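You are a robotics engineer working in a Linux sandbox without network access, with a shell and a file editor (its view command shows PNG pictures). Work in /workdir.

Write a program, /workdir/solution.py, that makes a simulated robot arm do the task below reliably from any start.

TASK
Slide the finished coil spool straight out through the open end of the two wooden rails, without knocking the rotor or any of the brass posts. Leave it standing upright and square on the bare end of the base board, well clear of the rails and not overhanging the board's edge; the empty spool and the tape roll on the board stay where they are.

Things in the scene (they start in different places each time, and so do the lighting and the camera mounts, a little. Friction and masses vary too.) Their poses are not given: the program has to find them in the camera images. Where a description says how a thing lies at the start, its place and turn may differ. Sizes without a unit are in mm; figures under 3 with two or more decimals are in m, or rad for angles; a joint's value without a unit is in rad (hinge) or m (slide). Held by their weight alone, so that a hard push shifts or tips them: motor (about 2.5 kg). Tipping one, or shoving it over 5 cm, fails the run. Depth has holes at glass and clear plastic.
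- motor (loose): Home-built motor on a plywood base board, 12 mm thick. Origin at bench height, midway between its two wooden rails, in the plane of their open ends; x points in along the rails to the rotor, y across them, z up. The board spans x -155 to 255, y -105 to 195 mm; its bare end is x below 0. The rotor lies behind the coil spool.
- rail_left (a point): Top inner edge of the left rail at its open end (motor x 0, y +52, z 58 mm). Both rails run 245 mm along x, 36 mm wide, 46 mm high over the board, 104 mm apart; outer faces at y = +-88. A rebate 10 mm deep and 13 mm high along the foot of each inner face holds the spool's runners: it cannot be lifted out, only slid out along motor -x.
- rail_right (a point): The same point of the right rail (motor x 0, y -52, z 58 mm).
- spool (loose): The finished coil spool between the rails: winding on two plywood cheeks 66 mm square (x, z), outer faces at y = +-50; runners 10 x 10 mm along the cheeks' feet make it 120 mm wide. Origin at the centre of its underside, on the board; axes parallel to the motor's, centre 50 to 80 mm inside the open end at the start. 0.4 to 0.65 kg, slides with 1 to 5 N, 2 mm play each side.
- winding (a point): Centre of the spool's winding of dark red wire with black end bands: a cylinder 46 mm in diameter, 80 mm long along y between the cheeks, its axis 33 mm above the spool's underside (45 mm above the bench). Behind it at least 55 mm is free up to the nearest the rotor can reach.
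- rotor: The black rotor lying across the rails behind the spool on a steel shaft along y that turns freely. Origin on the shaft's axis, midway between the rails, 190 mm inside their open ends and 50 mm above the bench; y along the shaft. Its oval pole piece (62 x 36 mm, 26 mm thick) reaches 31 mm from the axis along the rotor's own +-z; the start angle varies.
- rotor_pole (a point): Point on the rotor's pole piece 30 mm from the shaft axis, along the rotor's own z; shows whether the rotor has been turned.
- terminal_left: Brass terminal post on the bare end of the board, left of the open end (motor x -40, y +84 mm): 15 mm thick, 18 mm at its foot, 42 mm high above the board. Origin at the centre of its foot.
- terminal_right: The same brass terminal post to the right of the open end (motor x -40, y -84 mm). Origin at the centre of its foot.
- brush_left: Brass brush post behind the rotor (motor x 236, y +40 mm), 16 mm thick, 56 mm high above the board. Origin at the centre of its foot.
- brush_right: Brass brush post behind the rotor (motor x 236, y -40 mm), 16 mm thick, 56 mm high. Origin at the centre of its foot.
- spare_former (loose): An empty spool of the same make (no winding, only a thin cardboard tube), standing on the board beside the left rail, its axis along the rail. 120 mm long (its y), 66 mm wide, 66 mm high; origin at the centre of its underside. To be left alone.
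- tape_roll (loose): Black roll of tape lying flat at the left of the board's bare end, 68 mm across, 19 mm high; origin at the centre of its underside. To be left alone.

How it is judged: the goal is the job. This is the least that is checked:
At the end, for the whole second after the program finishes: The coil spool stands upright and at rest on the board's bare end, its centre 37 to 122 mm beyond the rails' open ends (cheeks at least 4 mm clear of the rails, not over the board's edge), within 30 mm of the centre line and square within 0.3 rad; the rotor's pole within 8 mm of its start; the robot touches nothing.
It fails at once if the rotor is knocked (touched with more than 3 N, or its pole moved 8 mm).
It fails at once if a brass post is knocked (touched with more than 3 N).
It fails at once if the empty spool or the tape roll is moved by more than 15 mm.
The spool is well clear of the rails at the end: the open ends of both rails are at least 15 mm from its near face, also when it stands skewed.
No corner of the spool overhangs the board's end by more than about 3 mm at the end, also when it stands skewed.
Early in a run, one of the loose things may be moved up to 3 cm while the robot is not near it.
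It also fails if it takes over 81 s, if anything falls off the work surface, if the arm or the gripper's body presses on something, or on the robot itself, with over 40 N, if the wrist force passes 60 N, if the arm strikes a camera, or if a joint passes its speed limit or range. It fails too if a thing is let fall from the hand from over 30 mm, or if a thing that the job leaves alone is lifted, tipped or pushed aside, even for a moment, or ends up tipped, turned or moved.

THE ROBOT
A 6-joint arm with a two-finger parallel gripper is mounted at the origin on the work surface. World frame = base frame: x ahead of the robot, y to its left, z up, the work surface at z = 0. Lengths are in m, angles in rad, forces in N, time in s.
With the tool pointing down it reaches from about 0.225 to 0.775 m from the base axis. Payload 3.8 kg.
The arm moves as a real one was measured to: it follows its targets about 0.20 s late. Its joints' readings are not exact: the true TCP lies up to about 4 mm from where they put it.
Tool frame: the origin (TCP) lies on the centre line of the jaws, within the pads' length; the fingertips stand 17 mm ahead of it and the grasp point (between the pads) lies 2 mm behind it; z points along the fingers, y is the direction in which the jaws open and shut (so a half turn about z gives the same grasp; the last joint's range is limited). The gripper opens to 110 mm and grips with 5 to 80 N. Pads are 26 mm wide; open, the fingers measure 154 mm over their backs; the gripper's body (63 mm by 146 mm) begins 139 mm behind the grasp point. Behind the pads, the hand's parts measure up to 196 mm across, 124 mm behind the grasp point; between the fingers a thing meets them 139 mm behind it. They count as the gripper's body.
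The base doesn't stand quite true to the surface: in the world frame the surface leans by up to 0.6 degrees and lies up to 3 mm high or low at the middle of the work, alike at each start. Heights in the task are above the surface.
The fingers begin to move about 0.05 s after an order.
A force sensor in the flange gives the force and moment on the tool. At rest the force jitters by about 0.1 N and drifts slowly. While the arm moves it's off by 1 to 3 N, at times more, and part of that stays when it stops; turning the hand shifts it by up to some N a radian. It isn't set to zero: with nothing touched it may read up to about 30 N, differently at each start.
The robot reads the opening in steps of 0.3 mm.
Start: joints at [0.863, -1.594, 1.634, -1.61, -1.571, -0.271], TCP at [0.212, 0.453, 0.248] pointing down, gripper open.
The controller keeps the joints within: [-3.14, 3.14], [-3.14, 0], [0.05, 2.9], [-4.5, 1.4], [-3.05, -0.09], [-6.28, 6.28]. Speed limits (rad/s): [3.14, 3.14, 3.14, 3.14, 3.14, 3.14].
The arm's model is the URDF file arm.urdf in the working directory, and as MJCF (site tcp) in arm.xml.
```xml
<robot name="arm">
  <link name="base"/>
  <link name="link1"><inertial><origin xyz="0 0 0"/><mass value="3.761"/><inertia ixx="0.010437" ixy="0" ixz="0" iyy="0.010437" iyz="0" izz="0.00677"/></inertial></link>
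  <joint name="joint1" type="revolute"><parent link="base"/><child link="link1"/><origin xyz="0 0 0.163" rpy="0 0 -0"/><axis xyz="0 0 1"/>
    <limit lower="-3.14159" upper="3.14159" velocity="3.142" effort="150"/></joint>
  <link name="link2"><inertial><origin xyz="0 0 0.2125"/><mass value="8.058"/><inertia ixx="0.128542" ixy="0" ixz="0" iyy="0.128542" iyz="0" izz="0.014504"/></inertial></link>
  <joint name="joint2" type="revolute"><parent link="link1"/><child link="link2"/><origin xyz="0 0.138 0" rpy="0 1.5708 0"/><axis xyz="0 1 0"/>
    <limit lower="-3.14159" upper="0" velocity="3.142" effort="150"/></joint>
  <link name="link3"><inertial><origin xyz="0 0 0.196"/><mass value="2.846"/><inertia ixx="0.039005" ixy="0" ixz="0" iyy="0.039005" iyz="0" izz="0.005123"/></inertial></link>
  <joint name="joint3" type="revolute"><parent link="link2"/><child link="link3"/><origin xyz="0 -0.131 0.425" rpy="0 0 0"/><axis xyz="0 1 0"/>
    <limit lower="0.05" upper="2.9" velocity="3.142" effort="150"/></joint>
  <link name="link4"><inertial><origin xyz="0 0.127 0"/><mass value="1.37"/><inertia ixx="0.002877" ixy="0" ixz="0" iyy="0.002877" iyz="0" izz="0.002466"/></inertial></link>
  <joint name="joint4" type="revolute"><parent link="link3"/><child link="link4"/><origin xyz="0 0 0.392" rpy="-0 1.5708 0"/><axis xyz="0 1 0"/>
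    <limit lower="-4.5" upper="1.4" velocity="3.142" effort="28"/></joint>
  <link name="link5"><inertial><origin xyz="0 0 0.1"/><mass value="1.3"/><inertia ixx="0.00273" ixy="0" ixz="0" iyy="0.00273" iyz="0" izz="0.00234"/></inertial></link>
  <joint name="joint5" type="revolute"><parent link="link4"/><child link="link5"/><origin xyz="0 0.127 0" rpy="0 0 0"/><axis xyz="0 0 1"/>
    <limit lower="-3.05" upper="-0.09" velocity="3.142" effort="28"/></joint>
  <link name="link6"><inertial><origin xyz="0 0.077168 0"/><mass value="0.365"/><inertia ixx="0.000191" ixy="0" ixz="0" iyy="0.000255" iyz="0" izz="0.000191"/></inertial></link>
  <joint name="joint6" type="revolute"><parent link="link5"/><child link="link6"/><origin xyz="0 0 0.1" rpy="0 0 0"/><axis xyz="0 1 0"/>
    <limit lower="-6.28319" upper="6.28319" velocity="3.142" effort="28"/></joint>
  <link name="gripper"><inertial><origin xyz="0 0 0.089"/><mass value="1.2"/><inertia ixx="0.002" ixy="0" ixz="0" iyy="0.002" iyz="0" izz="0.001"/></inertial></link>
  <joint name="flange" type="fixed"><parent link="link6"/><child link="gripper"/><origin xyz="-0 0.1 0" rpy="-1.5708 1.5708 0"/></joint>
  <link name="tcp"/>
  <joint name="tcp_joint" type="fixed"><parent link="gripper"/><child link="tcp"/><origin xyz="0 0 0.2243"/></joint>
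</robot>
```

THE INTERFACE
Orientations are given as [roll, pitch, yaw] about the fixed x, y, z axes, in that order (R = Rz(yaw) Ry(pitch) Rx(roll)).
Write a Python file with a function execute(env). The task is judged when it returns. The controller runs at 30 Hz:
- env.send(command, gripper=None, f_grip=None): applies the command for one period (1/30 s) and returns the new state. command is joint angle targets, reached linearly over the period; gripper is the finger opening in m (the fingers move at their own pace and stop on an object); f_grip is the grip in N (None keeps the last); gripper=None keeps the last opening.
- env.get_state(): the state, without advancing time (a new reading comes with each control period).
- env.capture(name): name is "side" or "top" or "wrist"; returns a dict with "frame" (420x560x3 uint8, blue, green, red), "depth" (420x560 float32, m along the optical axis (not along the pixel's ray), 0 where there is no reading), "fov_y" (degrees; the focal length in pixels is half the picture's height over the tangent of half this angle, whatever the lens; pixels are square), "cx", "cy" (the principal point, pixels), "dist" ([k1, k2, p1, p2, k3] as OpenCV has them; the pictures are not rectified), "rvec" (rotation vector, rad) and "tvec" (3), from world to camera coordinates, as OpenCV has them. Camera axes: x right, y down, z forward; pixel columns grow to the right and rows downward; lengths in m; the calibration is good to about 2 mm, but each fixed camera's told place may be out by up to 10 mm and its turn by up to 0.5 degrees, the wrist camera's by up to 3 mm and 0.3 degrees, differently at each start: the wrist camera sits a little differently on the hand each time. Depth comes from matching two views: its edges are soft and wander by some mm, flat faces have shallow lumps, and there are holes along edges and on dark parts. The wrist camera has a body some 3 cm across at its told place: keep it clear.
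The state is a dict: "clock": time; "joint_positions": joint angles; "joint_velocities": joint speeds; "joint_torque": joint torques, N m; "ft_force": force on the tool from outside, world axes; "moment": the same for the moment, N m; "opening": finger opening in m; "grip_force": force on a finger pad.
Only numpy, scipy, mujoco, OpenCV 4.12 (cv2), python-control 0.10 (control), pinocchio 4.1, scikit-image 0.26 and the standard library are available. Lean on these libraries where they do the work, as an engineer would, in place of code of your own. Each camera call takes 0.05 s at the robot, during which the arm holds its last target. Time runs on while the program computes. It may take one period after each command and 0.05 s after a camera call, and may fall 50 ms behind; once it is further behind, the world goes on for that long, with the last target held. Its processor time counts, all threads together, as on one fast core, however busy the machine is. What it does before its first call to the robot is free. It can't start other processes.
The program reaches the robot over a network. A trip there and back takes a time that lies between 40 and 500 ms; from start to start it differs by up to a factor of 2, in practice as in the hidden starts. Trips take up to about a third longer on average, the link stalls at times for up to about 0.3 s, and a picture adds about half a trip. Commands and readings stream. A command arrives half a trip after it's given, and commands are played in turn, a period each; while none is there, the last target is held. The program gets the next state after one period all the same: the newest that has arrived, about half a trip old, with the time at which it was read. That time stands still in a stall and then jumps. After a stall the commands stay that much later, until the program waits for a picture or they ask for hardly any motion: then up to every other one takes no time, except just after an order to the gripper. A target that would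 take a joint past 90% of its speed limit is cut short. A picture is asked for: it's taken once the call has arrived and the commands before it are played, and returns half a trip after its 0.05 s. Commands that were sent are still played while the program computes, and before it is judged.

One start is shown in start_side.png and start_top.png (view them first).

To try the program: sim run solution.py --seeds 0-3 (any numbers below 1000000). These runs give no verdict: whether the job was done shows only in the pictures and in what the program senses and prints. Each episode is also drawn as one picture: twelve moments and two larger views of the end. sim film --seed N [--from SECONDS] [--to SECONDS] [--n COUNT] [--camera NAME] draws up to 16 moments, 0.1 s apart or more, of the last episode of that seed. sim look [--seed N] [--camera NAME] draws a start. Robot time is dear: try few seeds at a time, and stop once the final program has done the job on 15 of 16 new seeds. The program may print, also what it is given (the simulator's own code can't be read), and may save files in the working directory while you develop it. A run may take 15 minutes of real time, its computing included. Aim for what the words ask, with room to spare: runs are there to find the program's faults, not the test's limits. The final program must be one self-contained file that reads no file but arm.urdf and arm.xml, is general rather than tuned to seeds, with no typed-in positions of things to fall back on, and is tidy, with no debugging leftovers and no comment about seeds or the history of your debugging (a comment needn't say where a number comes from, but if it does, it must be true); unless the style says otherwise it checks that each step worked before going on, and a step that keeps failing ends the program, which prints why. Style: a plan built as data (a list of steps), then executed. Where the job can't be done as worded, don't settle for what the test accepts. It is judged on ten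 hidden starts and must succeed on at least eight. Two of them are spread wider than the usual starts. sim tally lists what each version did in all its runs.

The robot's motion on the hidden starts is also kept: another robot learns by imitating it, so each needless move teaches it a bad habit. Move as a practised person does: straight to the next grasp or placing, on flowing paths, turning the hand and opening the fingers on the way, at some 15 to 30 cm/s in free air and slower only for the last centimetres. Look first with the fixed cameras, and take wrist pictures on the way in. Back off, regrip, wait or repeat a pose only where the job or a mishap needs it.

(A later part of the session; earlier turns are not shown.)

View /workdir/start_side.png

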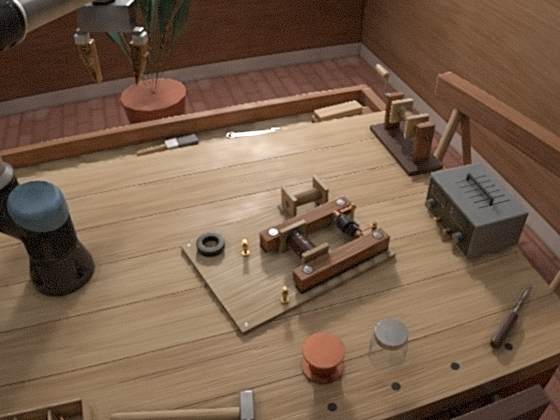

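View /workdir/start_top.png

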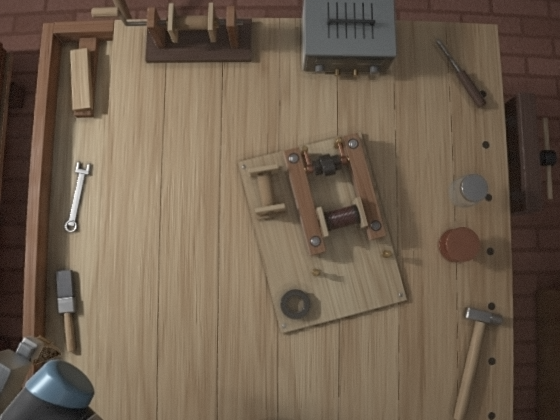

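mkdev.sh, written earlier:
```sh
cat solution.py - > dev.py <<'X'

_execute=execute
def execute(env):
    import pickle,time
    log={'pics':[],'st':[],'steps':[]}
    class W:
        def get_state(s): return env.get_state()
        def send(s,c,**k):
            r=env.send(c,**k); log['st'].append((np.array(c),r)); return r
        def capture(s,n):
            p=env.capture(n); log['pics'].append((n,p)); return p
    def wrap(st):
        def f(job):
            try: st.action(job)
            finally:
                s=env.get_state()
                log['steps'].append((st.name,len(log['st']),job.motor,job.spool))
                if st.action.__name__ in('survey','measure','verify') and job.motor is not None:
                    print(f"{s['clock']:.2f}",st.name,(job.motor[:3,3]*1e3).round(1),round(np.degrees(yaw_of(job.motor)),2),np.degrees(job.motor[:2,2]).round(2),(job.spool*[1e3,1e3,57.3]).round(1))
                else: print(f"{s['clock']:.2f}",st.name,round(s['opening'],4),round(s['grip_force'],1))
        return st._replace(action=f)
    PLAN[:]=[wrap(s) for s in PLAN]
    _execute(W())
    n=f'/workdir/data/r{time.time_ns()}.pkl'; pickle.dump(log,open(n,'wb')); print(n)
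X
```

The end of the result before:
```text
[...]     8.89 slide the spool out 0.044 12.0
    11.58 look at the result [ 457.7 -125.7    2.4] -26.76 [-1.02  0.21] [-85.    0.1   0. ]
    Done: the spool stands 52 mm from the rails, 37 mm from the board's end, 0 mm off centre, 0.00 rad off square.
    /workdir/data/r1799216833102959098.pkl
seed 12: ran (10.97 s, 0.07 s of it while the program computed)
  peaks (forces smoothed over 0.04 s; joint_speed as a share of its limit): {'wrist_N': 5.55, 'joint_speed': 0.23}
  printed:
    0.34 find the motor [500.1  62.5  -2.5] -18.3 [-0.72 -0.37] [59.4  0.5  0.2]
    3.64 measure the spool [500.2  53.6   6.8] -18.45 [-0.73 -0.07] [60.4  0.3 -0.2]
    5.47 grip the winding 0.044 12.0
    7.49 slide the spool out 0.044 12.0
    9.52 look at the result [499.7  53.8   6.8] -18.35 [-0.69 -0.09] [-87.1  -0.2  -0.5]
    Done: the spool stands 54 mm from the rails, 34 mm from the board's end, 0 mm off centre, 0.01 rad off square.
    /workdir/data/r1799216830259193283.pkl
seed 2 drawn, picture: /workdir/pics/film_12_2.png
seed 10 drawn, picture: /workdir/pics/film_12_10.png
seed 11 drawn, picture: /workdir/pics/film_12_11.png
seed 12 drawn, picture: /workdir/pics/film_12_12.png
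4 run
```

```bash
cd /workdir; cat solution.py - > fault.py <<'E'

_n={'grip':0,'slide':0}
def _survey(j):
    Job.survey(j); j.motor=j.motor@flat_pose(.025,-.02,.05)
def _grip(j):
    Job.grip(j); _n['grip']+=1
    require(_n['grip']>1,'injected')
def _slide(j):
    global GOAL_X
    _n['slide']+=1; GOAL_X=-.04 if _n['slide']==1 else -.088
    Job.slide(j)
for i,f in((0,_survey),(4,_grip),(5,_slide)): PLAN[i]=PLAN[i]._replace(action=f)
E
sim run fault.py --seeds 13; awk 'length>104' solution.py; sed -n '/^class Job/,$p' solution.py
```

```text
seed 13: ran (21.22 s)
  peaks (forces smoothed over 0.04 s; joint_speed as a share of its limit): {'wrist_N': 4.23, 'joint_speed': 0.25}
  printed:
    Step 'grip the winding' failed: injected.
    Step 'check the spool's place' failed: the spool stands 5 mm from the rails, 83 mm from the board's end, 1 mm off centre, 0.01 rad off square.
    Done: the spool stands 52 mm from the rails, 36 mm from the board's end, 0 mm off centre, 0.01 rad off square.
seed 13 drawn, picture: /workdir/pics/film_13_13.png
1 run
class Job:
    """The steps of the job. Each checks its own result and raises StepFailed if it is bad."""

    def __init__(self, env):
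        self.env = env
        self.arm = Arm(env)
        self.motor = None       # pose in the world
        self.spool = None       # (x, y, yaw) in the motor frame

    def hand_at(self, x, y, z):
        """Hand pose at a place in the motor frame: pointing down, jaws along the rails."""
        now = self.arm.tcp(self.arm.target)
        side = np.copysign(1, now[:3, 1] @ self.motor[:3, 0])
        return self.motor @ pose((x, y, z), np.pi * np.array([1, side, 0]) / np.sqrt(2))

    def hand_place(self):
        """The TCP's target in the motor frame."""
        return into(self.motor, self.arm.tcp(self.arm.target)[:3, 3])

    def above(self, frame, height):
        return frame[:3, 3] + height * self.motor[:3, 2]

    @staticmethod
    def holds_winding(state):
        return (abs(state["opening"] - 2 * WINDING_RADIUS) < 0.006
                and state["grip_force"] > GRIP_FORCE / 3)

    def survey(self):
        try:
            self.motor, self.spool = locate_from_afar(self.env.capture("top"))
        except StepFailed:
            self.motor, self.spool = locate_from_afar(self.env.capture("side"))

    def approach(self):
        hover = self.hand_at(*self.spool[:2], HOVER_Z)
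        drop = max(self.hand_place()[2] - HOVER_Z, 0)
        self.arm.move(hover, FREE_SPEED, via=[self.above(hover, drop)], gripper=OPEN,
                      force_limit=JAM_FORCE)

    def measure(self):
        self.motor, self.spool = locate_from_near(self.env.capture("wrist"), self.motor)

    def descend(self):
        x, y, _ = self.spool
        crowding = x + OPEN / 2 + FINGER_THICKNESS + ROTOR_GAP - ROTOR_REACH_X
        grasp = self.hand_at(x - np.clip(crowding, 0, MAX_GRASP_OFFSET), y, GRASP_Z)
        drop = HOVER_Z - GRASP_Z
        via = [self.above(grasp, share * drop) for share in (0.85, 0.7, 0.4)]
        self.arm.tare()
        self.arm.move(grasp, DESCENT_SPEED, via=via, force_limit=BUMP_FORCE)

    def grip(self):
        self.arm.hold(SETTLE_TIME)
        self.arm.send(gripper=0.0)
        self.arm.wait_for(self.holds_winding, "the fingers did not close on the winding")

    def slide(self):
        goal = self.hand_at(GOAL_X, 0, GRASP_Z + SLIDE_RISE)
        self.arm.move(goal, SLIDE_SPEED, force_limit=JAM_FORCE)
        self.arm.hold(ARM_LAG)
        require(self.holds_winding(self.arm.state), "the winding slipped out of the fingers")

    def release(self):
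        self.arm.send(gripper=OPEN)
        self.arm.wait_for(lambda state: state["opening"] > 2 * WINDING_RADIUS + 0.008,
                          "the fingers did not open")

    def rise(self):
        self.arm.move(self.hand_at(*self.hand_place()[:2], HOVER_Z), FREE_SPEED * 2 / 3)

    def remeasure(self):
        motor, spool = locate_from_near(self.env.capture("wrist"), self.motor)
        shift = np.linalg.norm(motor[:3, 3] - self.motor[:3, 3])
        require(shift < MAX_MOTOR_SHIFT, f"the motor appears {shift * 1e3:.0f} mm from where it was")
        self.motor, self.spool = motor, spool

    def verify(self):
        x, y, skew = self.spool
        extent = SPOOL_HALF @ np.abs([np.cos(skew), np.sin(skew)])
        rail_gap, edge_gap = -x - extent, x - extent - BOARD[0][0]
        report = (f"the spool stands {rail_gap * 1e3:.0f} mm from the rails, {edge_gap * 1e3:.0f} mm "
                  f"from the board's end, {abs(y) * 1e3:.0f} mm off centre, "
                  f"{abs(skew):.2f} rad off square")
        require(rail_gap > MIN_RAIL_GAP and edge_gap > MIN_EDGE_GAP
                and abs(y) < MAX_OFF_CENTRE and abs(skew) < MAX_SKEW, report)
        print(f"Done: {report}.")

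    def back_off(self):
        """After a mishap low down: let go and rise to where the wrist camera sees the work."""
        self.release()
        self.rise()


# A step that fails runs its recovery, if it has one; the plan goes on from the step resume names.
Step = namedtuple("Step", "name action recovery resume")
PLAN = [
    Step("find the motor", Job.survey, None, "find the motor"),
    Step("move over the spool", Job.approach, None, "find the motor"),
    Step("measure the spool", Job.measure, None, "measure the spool"),
    Step("descend round the winding", Job.descend, Job.back_off, "measure the spool"),
    Step("grip the winding", Job.grip, Job.back_off, "measure the spool"),
    Step("slide the spool out", Job.slide, Job.back_off, "measure the spool"),
    Step("let go", Job.release, None, "let go"),
    Step("rise clear", Job.rise, None, "rise clear"),
    Step("look at the result", Job.remeasure, None, "look at the result"),
    Step("check the spool's place", Job.verify, None, "descend round the winding"),
]


def execute(env):
    job = Job(env)
    names = [step.name for step in PLAN]
    failures = dict.fromkeys(names, 0)
    index = 0
    while index < len(PLAN):
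        step = PLAN[index]
        try:
            step.action(job)
            index += 1
            continue
        except StepFailed as reason:
            print(f"Step '{step.name}' failed: {reason}.")
        failures[step.name] += 1
        try:
            if step.recovery:
                step.recovery(job)
            require(failures[step.name] < MAX_TRIES, f"'{step.name}' failed {MAX_TRIES} times")
        except StepFailed as reason:
            print(f"Giving up: {reason}.")
            return
        index = names.index(step.resume)
```

```bash
cd /workdir; sim run solution.py --seeds 100-107
```

```text
seed 100: ran (12.06 s, 0.15 s of it while the program computed)
  peaks (forces smoothed over 0.04 s; joint_speed as a share of its limit): {'wrist_N': 3.64, 'joint_speed': 0.23}
  printed:
    Done: the spool stands 55 mm from the rails, 34 mm from the board's end, 0 mm off centre, 0.00 rad off square.
seed 101: ran (12.36 s, 0.09 s of it while the program computed)
  peaks (forces smoothed over 0.04 s; joint_speed as a share of its limit): {'wrist_N': 4.33, 'joint_speed': 0.29}
  printed:
    Done: the spool stands 54 mm from the rails, 34 mm from the board's end, 1 mm off centre, 0.01 rad off square.
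seed 102: ran (12.92 s, 0.28 s of it while the program computed)
  peaks (forces smoothed over 0.04 s; joint_speed as a share of its limit): {'wrist_N': 2.99, 'joint_speed': 0.27}
  printed:
    Done: the spool stands 55 mm from the rails, 33 mm from the board's end, 0 mm off centre, 0.01 rad off square.
seed 103: ran (12.12 s, 0.2 s of it while the program computed)
  peaks (forces smoothed over 0.04 s; joint_speed as a share of its limit): {'wrist_N': 3.77, 'joint_speed': 0.34}
  printed:
    Done: the spool stands 53 mm from the rails, 36 mm from the board's end, 0 mm off centre, 0.00 rad off square.
seed 104: ran (12.04 s, 0.23 s of it while the program computed)
  peaks (forces smoothed over 0.04 s; joint_speed as a share of its limit): {'wrist_N': 3.39, 'joint_speed': 0.23}
  printed:
    Done: the spool stands 53 mm from the rails, 35 mm from the board's end, 0 mm off centre, 0.01 rad off square.
seed 105: ran (11.69 s, 0.15 s of it while the program computed)
  peaks (forces smoothed over 0.04 s; joint_speed as a share of its limit): {'wrist_N': 5.91, 'joint_speed': 0.29}
  printed:
    Done: the spool stands 52 mm from the rails, 37 mm from the board's end, 1 mm off centre, 0.00 rad off square.
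seed 106: ran (12.07 s, 0.2 s of it while the program computed)
  peaks (forces smoothed over 0.04 s; joint_speed as a share of its limit): {'wrist_N': 5.67, 'joint_speed': 0.29}
  printed:
    Done: the spool stands 54 mm from the rails, 34 mm from the board's end, 0 mm off centre, 0.00 rad off square.
seed 107: ran (12.74 s, 0.17 s of it while the program computed)
  peaks (forces smoothed over 0.04 s; joint_speed as a share of its limit): {'wrist_N': 6.13, 'joint_speed': 0.31}
  printed:
    Done: the spool stands 54 mm from the rails, 35 mm from the board's end, 0 mm off centre, 0.00 rad off square.
seed 100 drawn, picture: /workdir/pics/film_21_100.png
seed 101 drawn, picture: /workdir/pics/film_21_101.png
seed 102 drawn, picture: /workdir/pics/film_21_102.png
seed 103 drawn, picture: /workdir/pics/film_21_103.png
seed 104 drawn, picture: /workdir/pics/film_21_104.png
seed 105 drawn, picture: /workdir/pics/film_21_105.png
seed 106 drawn, picture: /workdir/pics/film_21_106.png
seed 107 drawn, picture: /workdir/pics/film_21_107.png
8 run
```

```bash
cd /workdir; sim run solution.py --seeds 108-115; sim tally; python -c "
import cv2,glob,numpy as np
for k,r in enumerate((range(100,108),range(108,116))):
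    I=[]
    for s in r:
        im=cv2.imread(glob.glob(f'pics/film_*_{s}.png')[0])[675:]; im=cv2.resize(im,None,fx=.75,fy=.75,interpolation=cv2.INTER_AREA); cv2.putText(im,str(s),(10,50),0,1,(0,255,255),2); I.append(im)
    cv2.imwrite(f'e{k}.png',np.vstack([np.hstack(I[i:i+2]) for i in range(0,8,2)]))"
```

View /workdir/e0.png

View /workdir/e1.png

```text
seed 108: ran (11.72 s, 0.22 s of it while the program computed)
  peaks (forces smoothed over 0.04 s; joint_speed as a share of its limit): {'wrist_N': 4.43, 'joint_speed': 0.26}
  printed:
    Done: the spool stands 53 mm from the rails, 36 mm from the board's end, 0 mm off centre, 0.00 rad off square.
seed 109: ran (11.95 s, 0.29 s of it while the program computed)
  peaks (forces smoothed over 0.04 s; joint_speed as a share of its limit): {'wrist_N': 5.73, 'joint_speed': 0.26}
  printed:
    Done: the spool stands 51 mm from the rails, 37 mm from the board's end, 0 mm off centre, 0.00 rad off square.
seed 110: ran (11.86 s, 0.28 s of it while the program computed)
  peaks (forces smoothed over 0.04 s; joint_speed as a share of its limit): {'wrist_N': 5.24, 'joint_speed': 0.3}
  printed:
    Done: the spool stands 53 mm from the rails, 36 mm from the board's end, 0 mm off centre, 0.00 rad off square.
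seed 111: ran (12.85 s, 0.2 s of it while the program computed)
  peaks (forces smoothed over 0.04 s; joint_speed as a share of its limit): {'wrist_N': 4.3, 'joint_speed': 0.31}
  printed:
    Done: the spool stands 55 mm from the rails, 34 mm from the board's end, 0 mm off centre, 0.01 rad off square.
seed 112: ran (11.42 s, 0.11 s of it while the program computed)
  peaks (forces smoothed over 0.04 s; joint_speed as a share of its limit): {'wrist_N': 4.52, 'joint_speed': 0.21}
  printed:
    Done: the spool stands 54 mm from the rails, 35 mm from the board's end, 0 mm off centre, 0.00 rad off square.
seed 113: ran (11.42 s, 0.12 s of it while the program computed)
  peaks (forces smoothed over 0.04 s; joint_speed as a share of its limit): {'wrist_N': 3.7, 'joint_speed': 0.31}
  printed:
    Done: the spool stands 52 mm from the rails, 36 mm from the board's end, 1 mm off centre, 0.01 rad off square.
seed 114: ran (11.97 s, 0.2 s of it while the program computed)
  peaks (forces smoothed over 0.04 s; joint_speed as a share of its limit): {'wrist_N': 4.56, 'joint_speed': 0.31}
  printed:
    Done: the spool stands 55 mm from the rails, 34 mm from the board's end, 1 mm off centre, 0.00 rad off square.
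seed 115: ran (12.23 s, 0.06 s of it while the program computed)
  peaks (forces smoothed over 0.04 s; joint_speed as a share of its limit): {'wrist_N': 3.98, 'joint_speed': 0.33}
  printed:
    Done: the spool stands 55 mm from the rails, 34 mm from the board's end, 1 mm off centre, 0.00 rad off square.
seed 108 drawn, picture: /workdir/pics/film_29_108.png
seed 109 drawn, picture: /workdir/pics/film_29_109.png
seed 110 drawn, picture: /workdir/pics/film_29_110.png
seed 111 drawn, picture: /workdir/pics/film_29_111.png
seed 112 drawn, picture: /workdir/pics/film_29_112.png
seed 113 drawn, picture: /workdir/pics/film_29_113.png
seed 114 drawn, picture: /workdir/pics/film_29_114.png
seed 115 drawn, picture: /workdir/pics/film_29_115.png
8 run
version 1, grab.py: 3 runs, on seeds 1-3; peak wrist force 0 N, highest fall 0 mm, largest shift of a thing to be left alone 0 mm
version 2, dev.py: 1 runs, on seeds 1; peak wrist force 11 N, highest fall 0 mm, largest shift of a thing to be left alone 0 mm
version 3, dev.py: 4 runs, on seeds 1-4; peak wrist force 16 N, highest fall 0 mm, largest shift of a thing to be left alone 0 mm
version 4, dev.py: 4 runs, on seeds 2,10-12; peak wrist force 7 N, highest fall 0 mm, largest shift of a thing to be left alone 0 mm
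version 5, fault.py: 1 runs, on seeds 13; peak wrist force 4 N, highest fall 0 mm, largest shift of a thing to be left alone 0 mm
version 6, solution.py as it stands: 16 runs, on seeds 100-115; peak wrist force 6 N, highest fall 0 mm, largest shift of a thing to be left alone 0 mm
```

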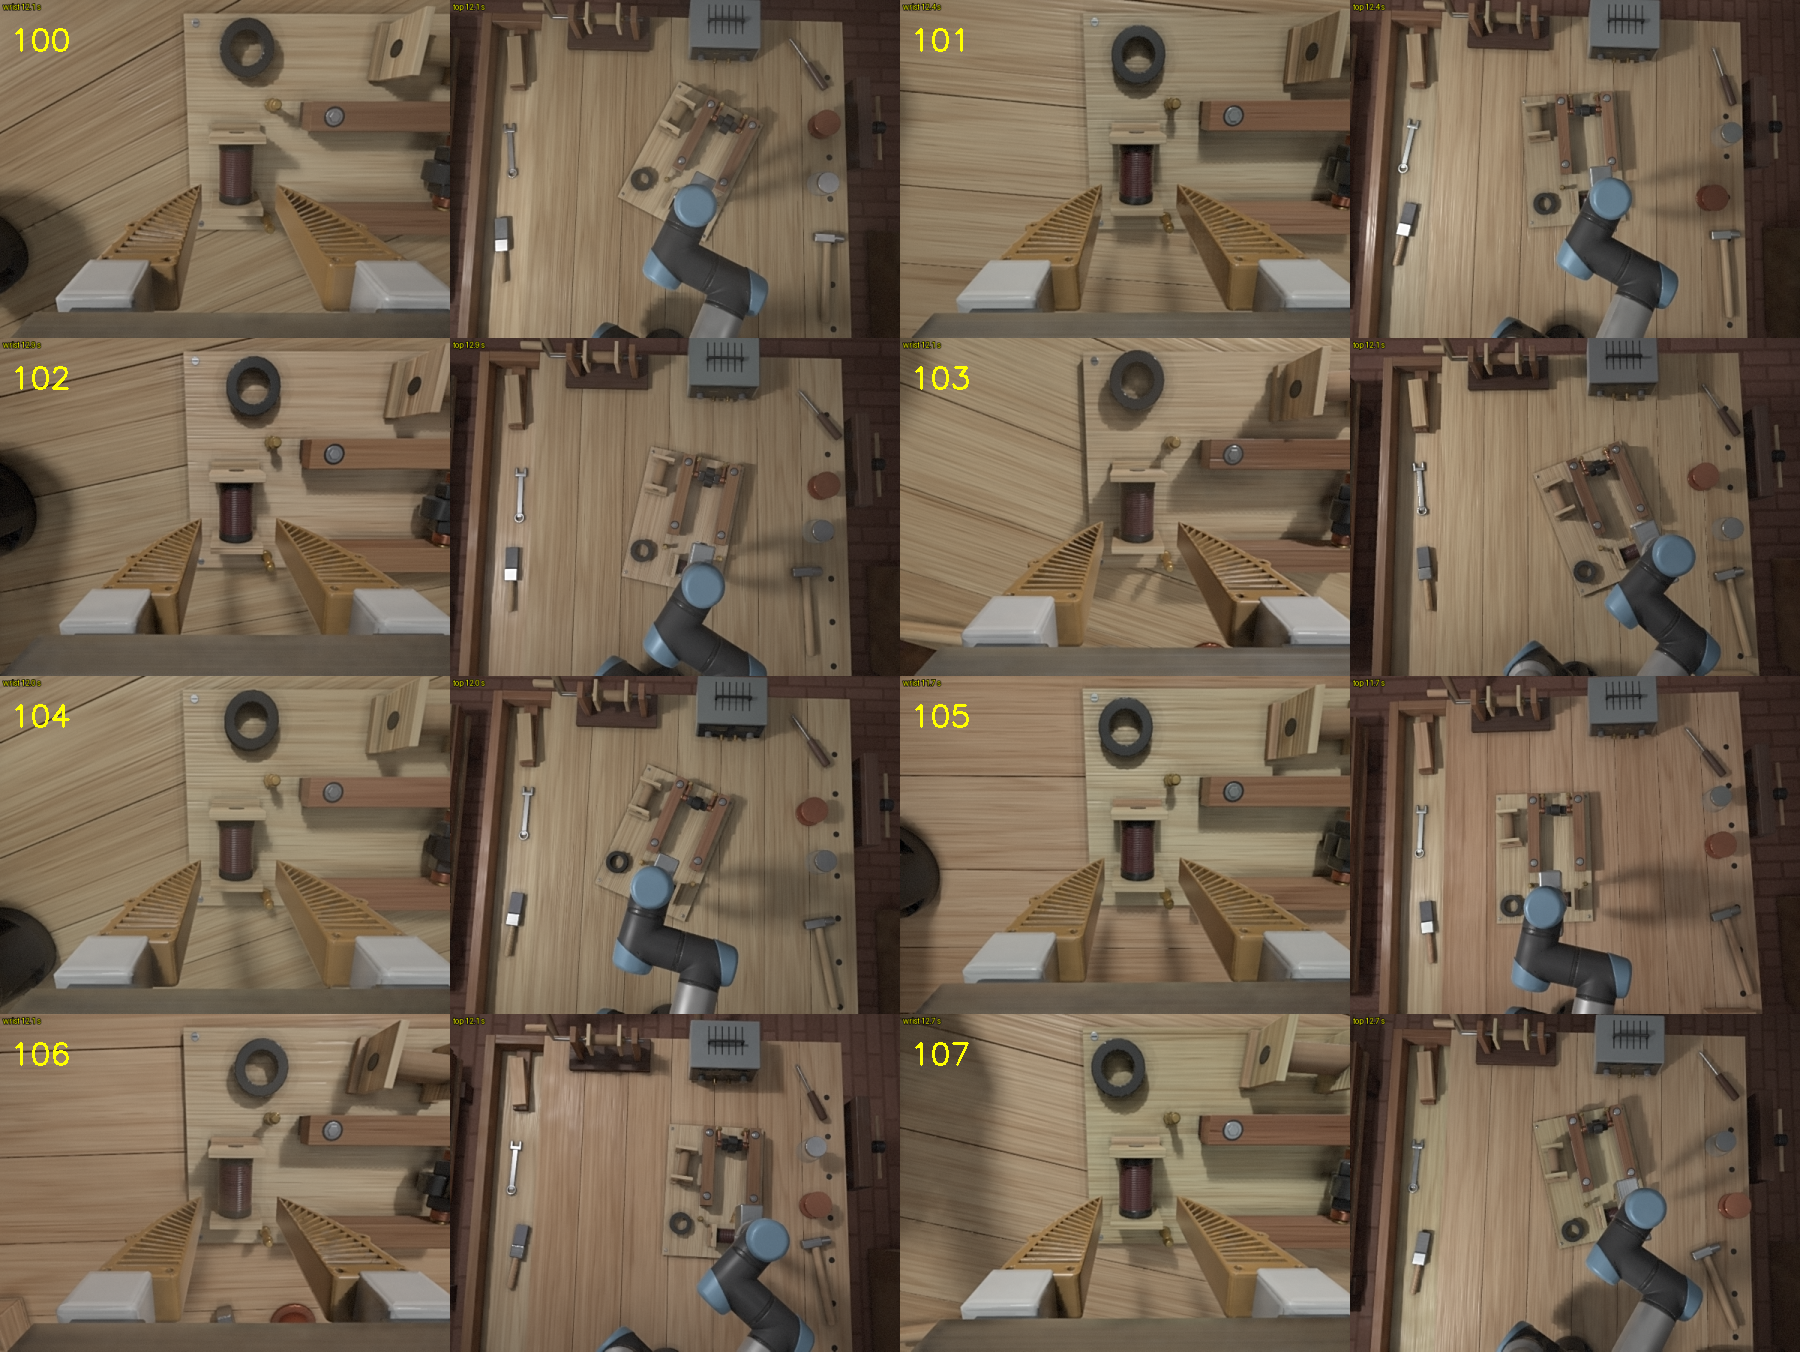

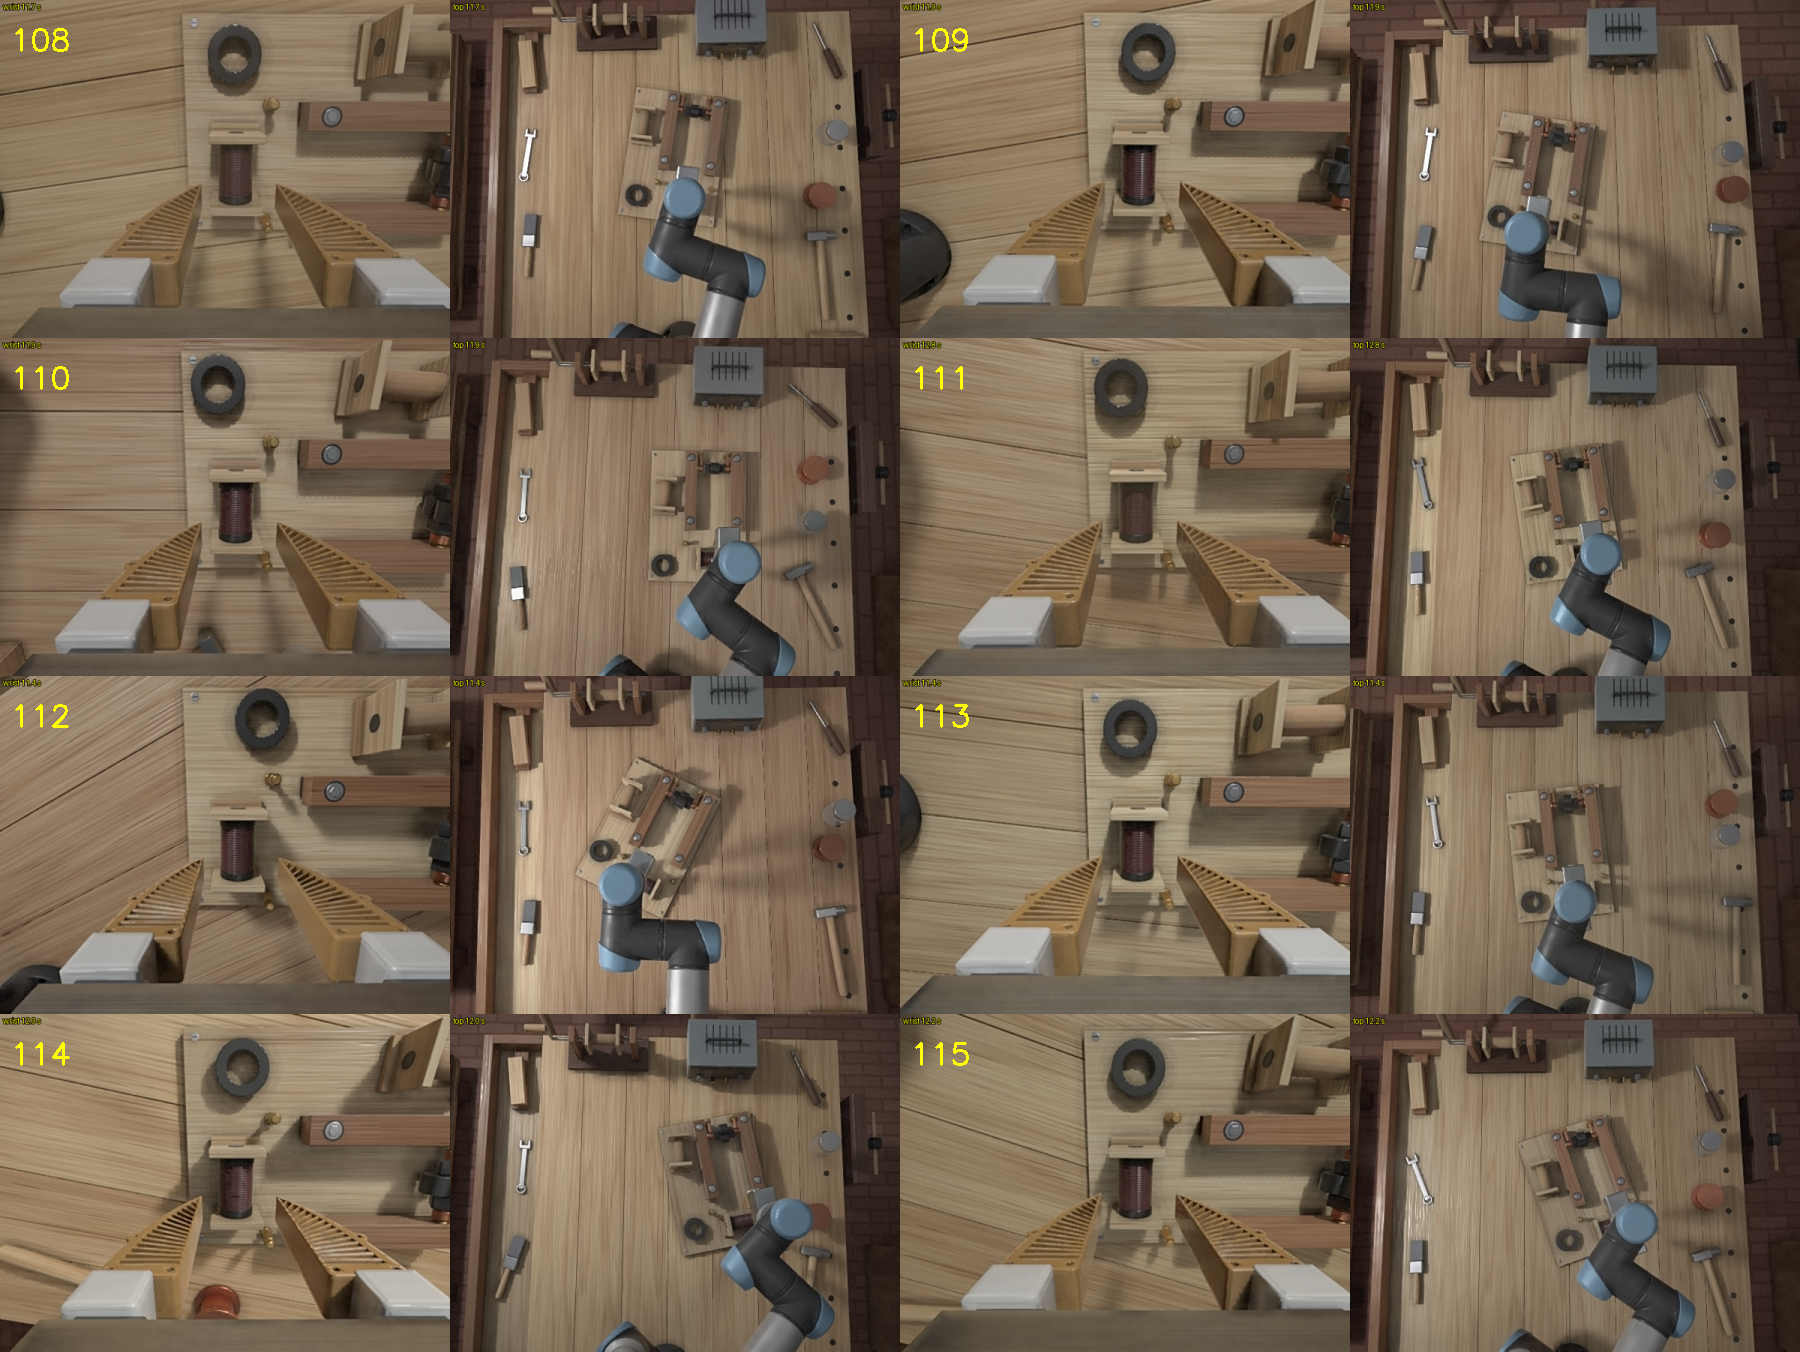

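```bash
cd /workdir; rm -rf dev.py fault.py grab.py off.py off2.py lg.py viz.py mkdev.sh m.png e0.png e1.png data __pycache__; ls; sim tally | tail -1
```

```text
arm.urdf
arm.xml
pics
solution.py
start_side.png
start_top.png
version 6, solution.py as it stands: 16 runs, on seeds 100-115; peak wrist force 6 N, highest fall 0 mm, largest shift of a thing to be left alone 0 mm
```

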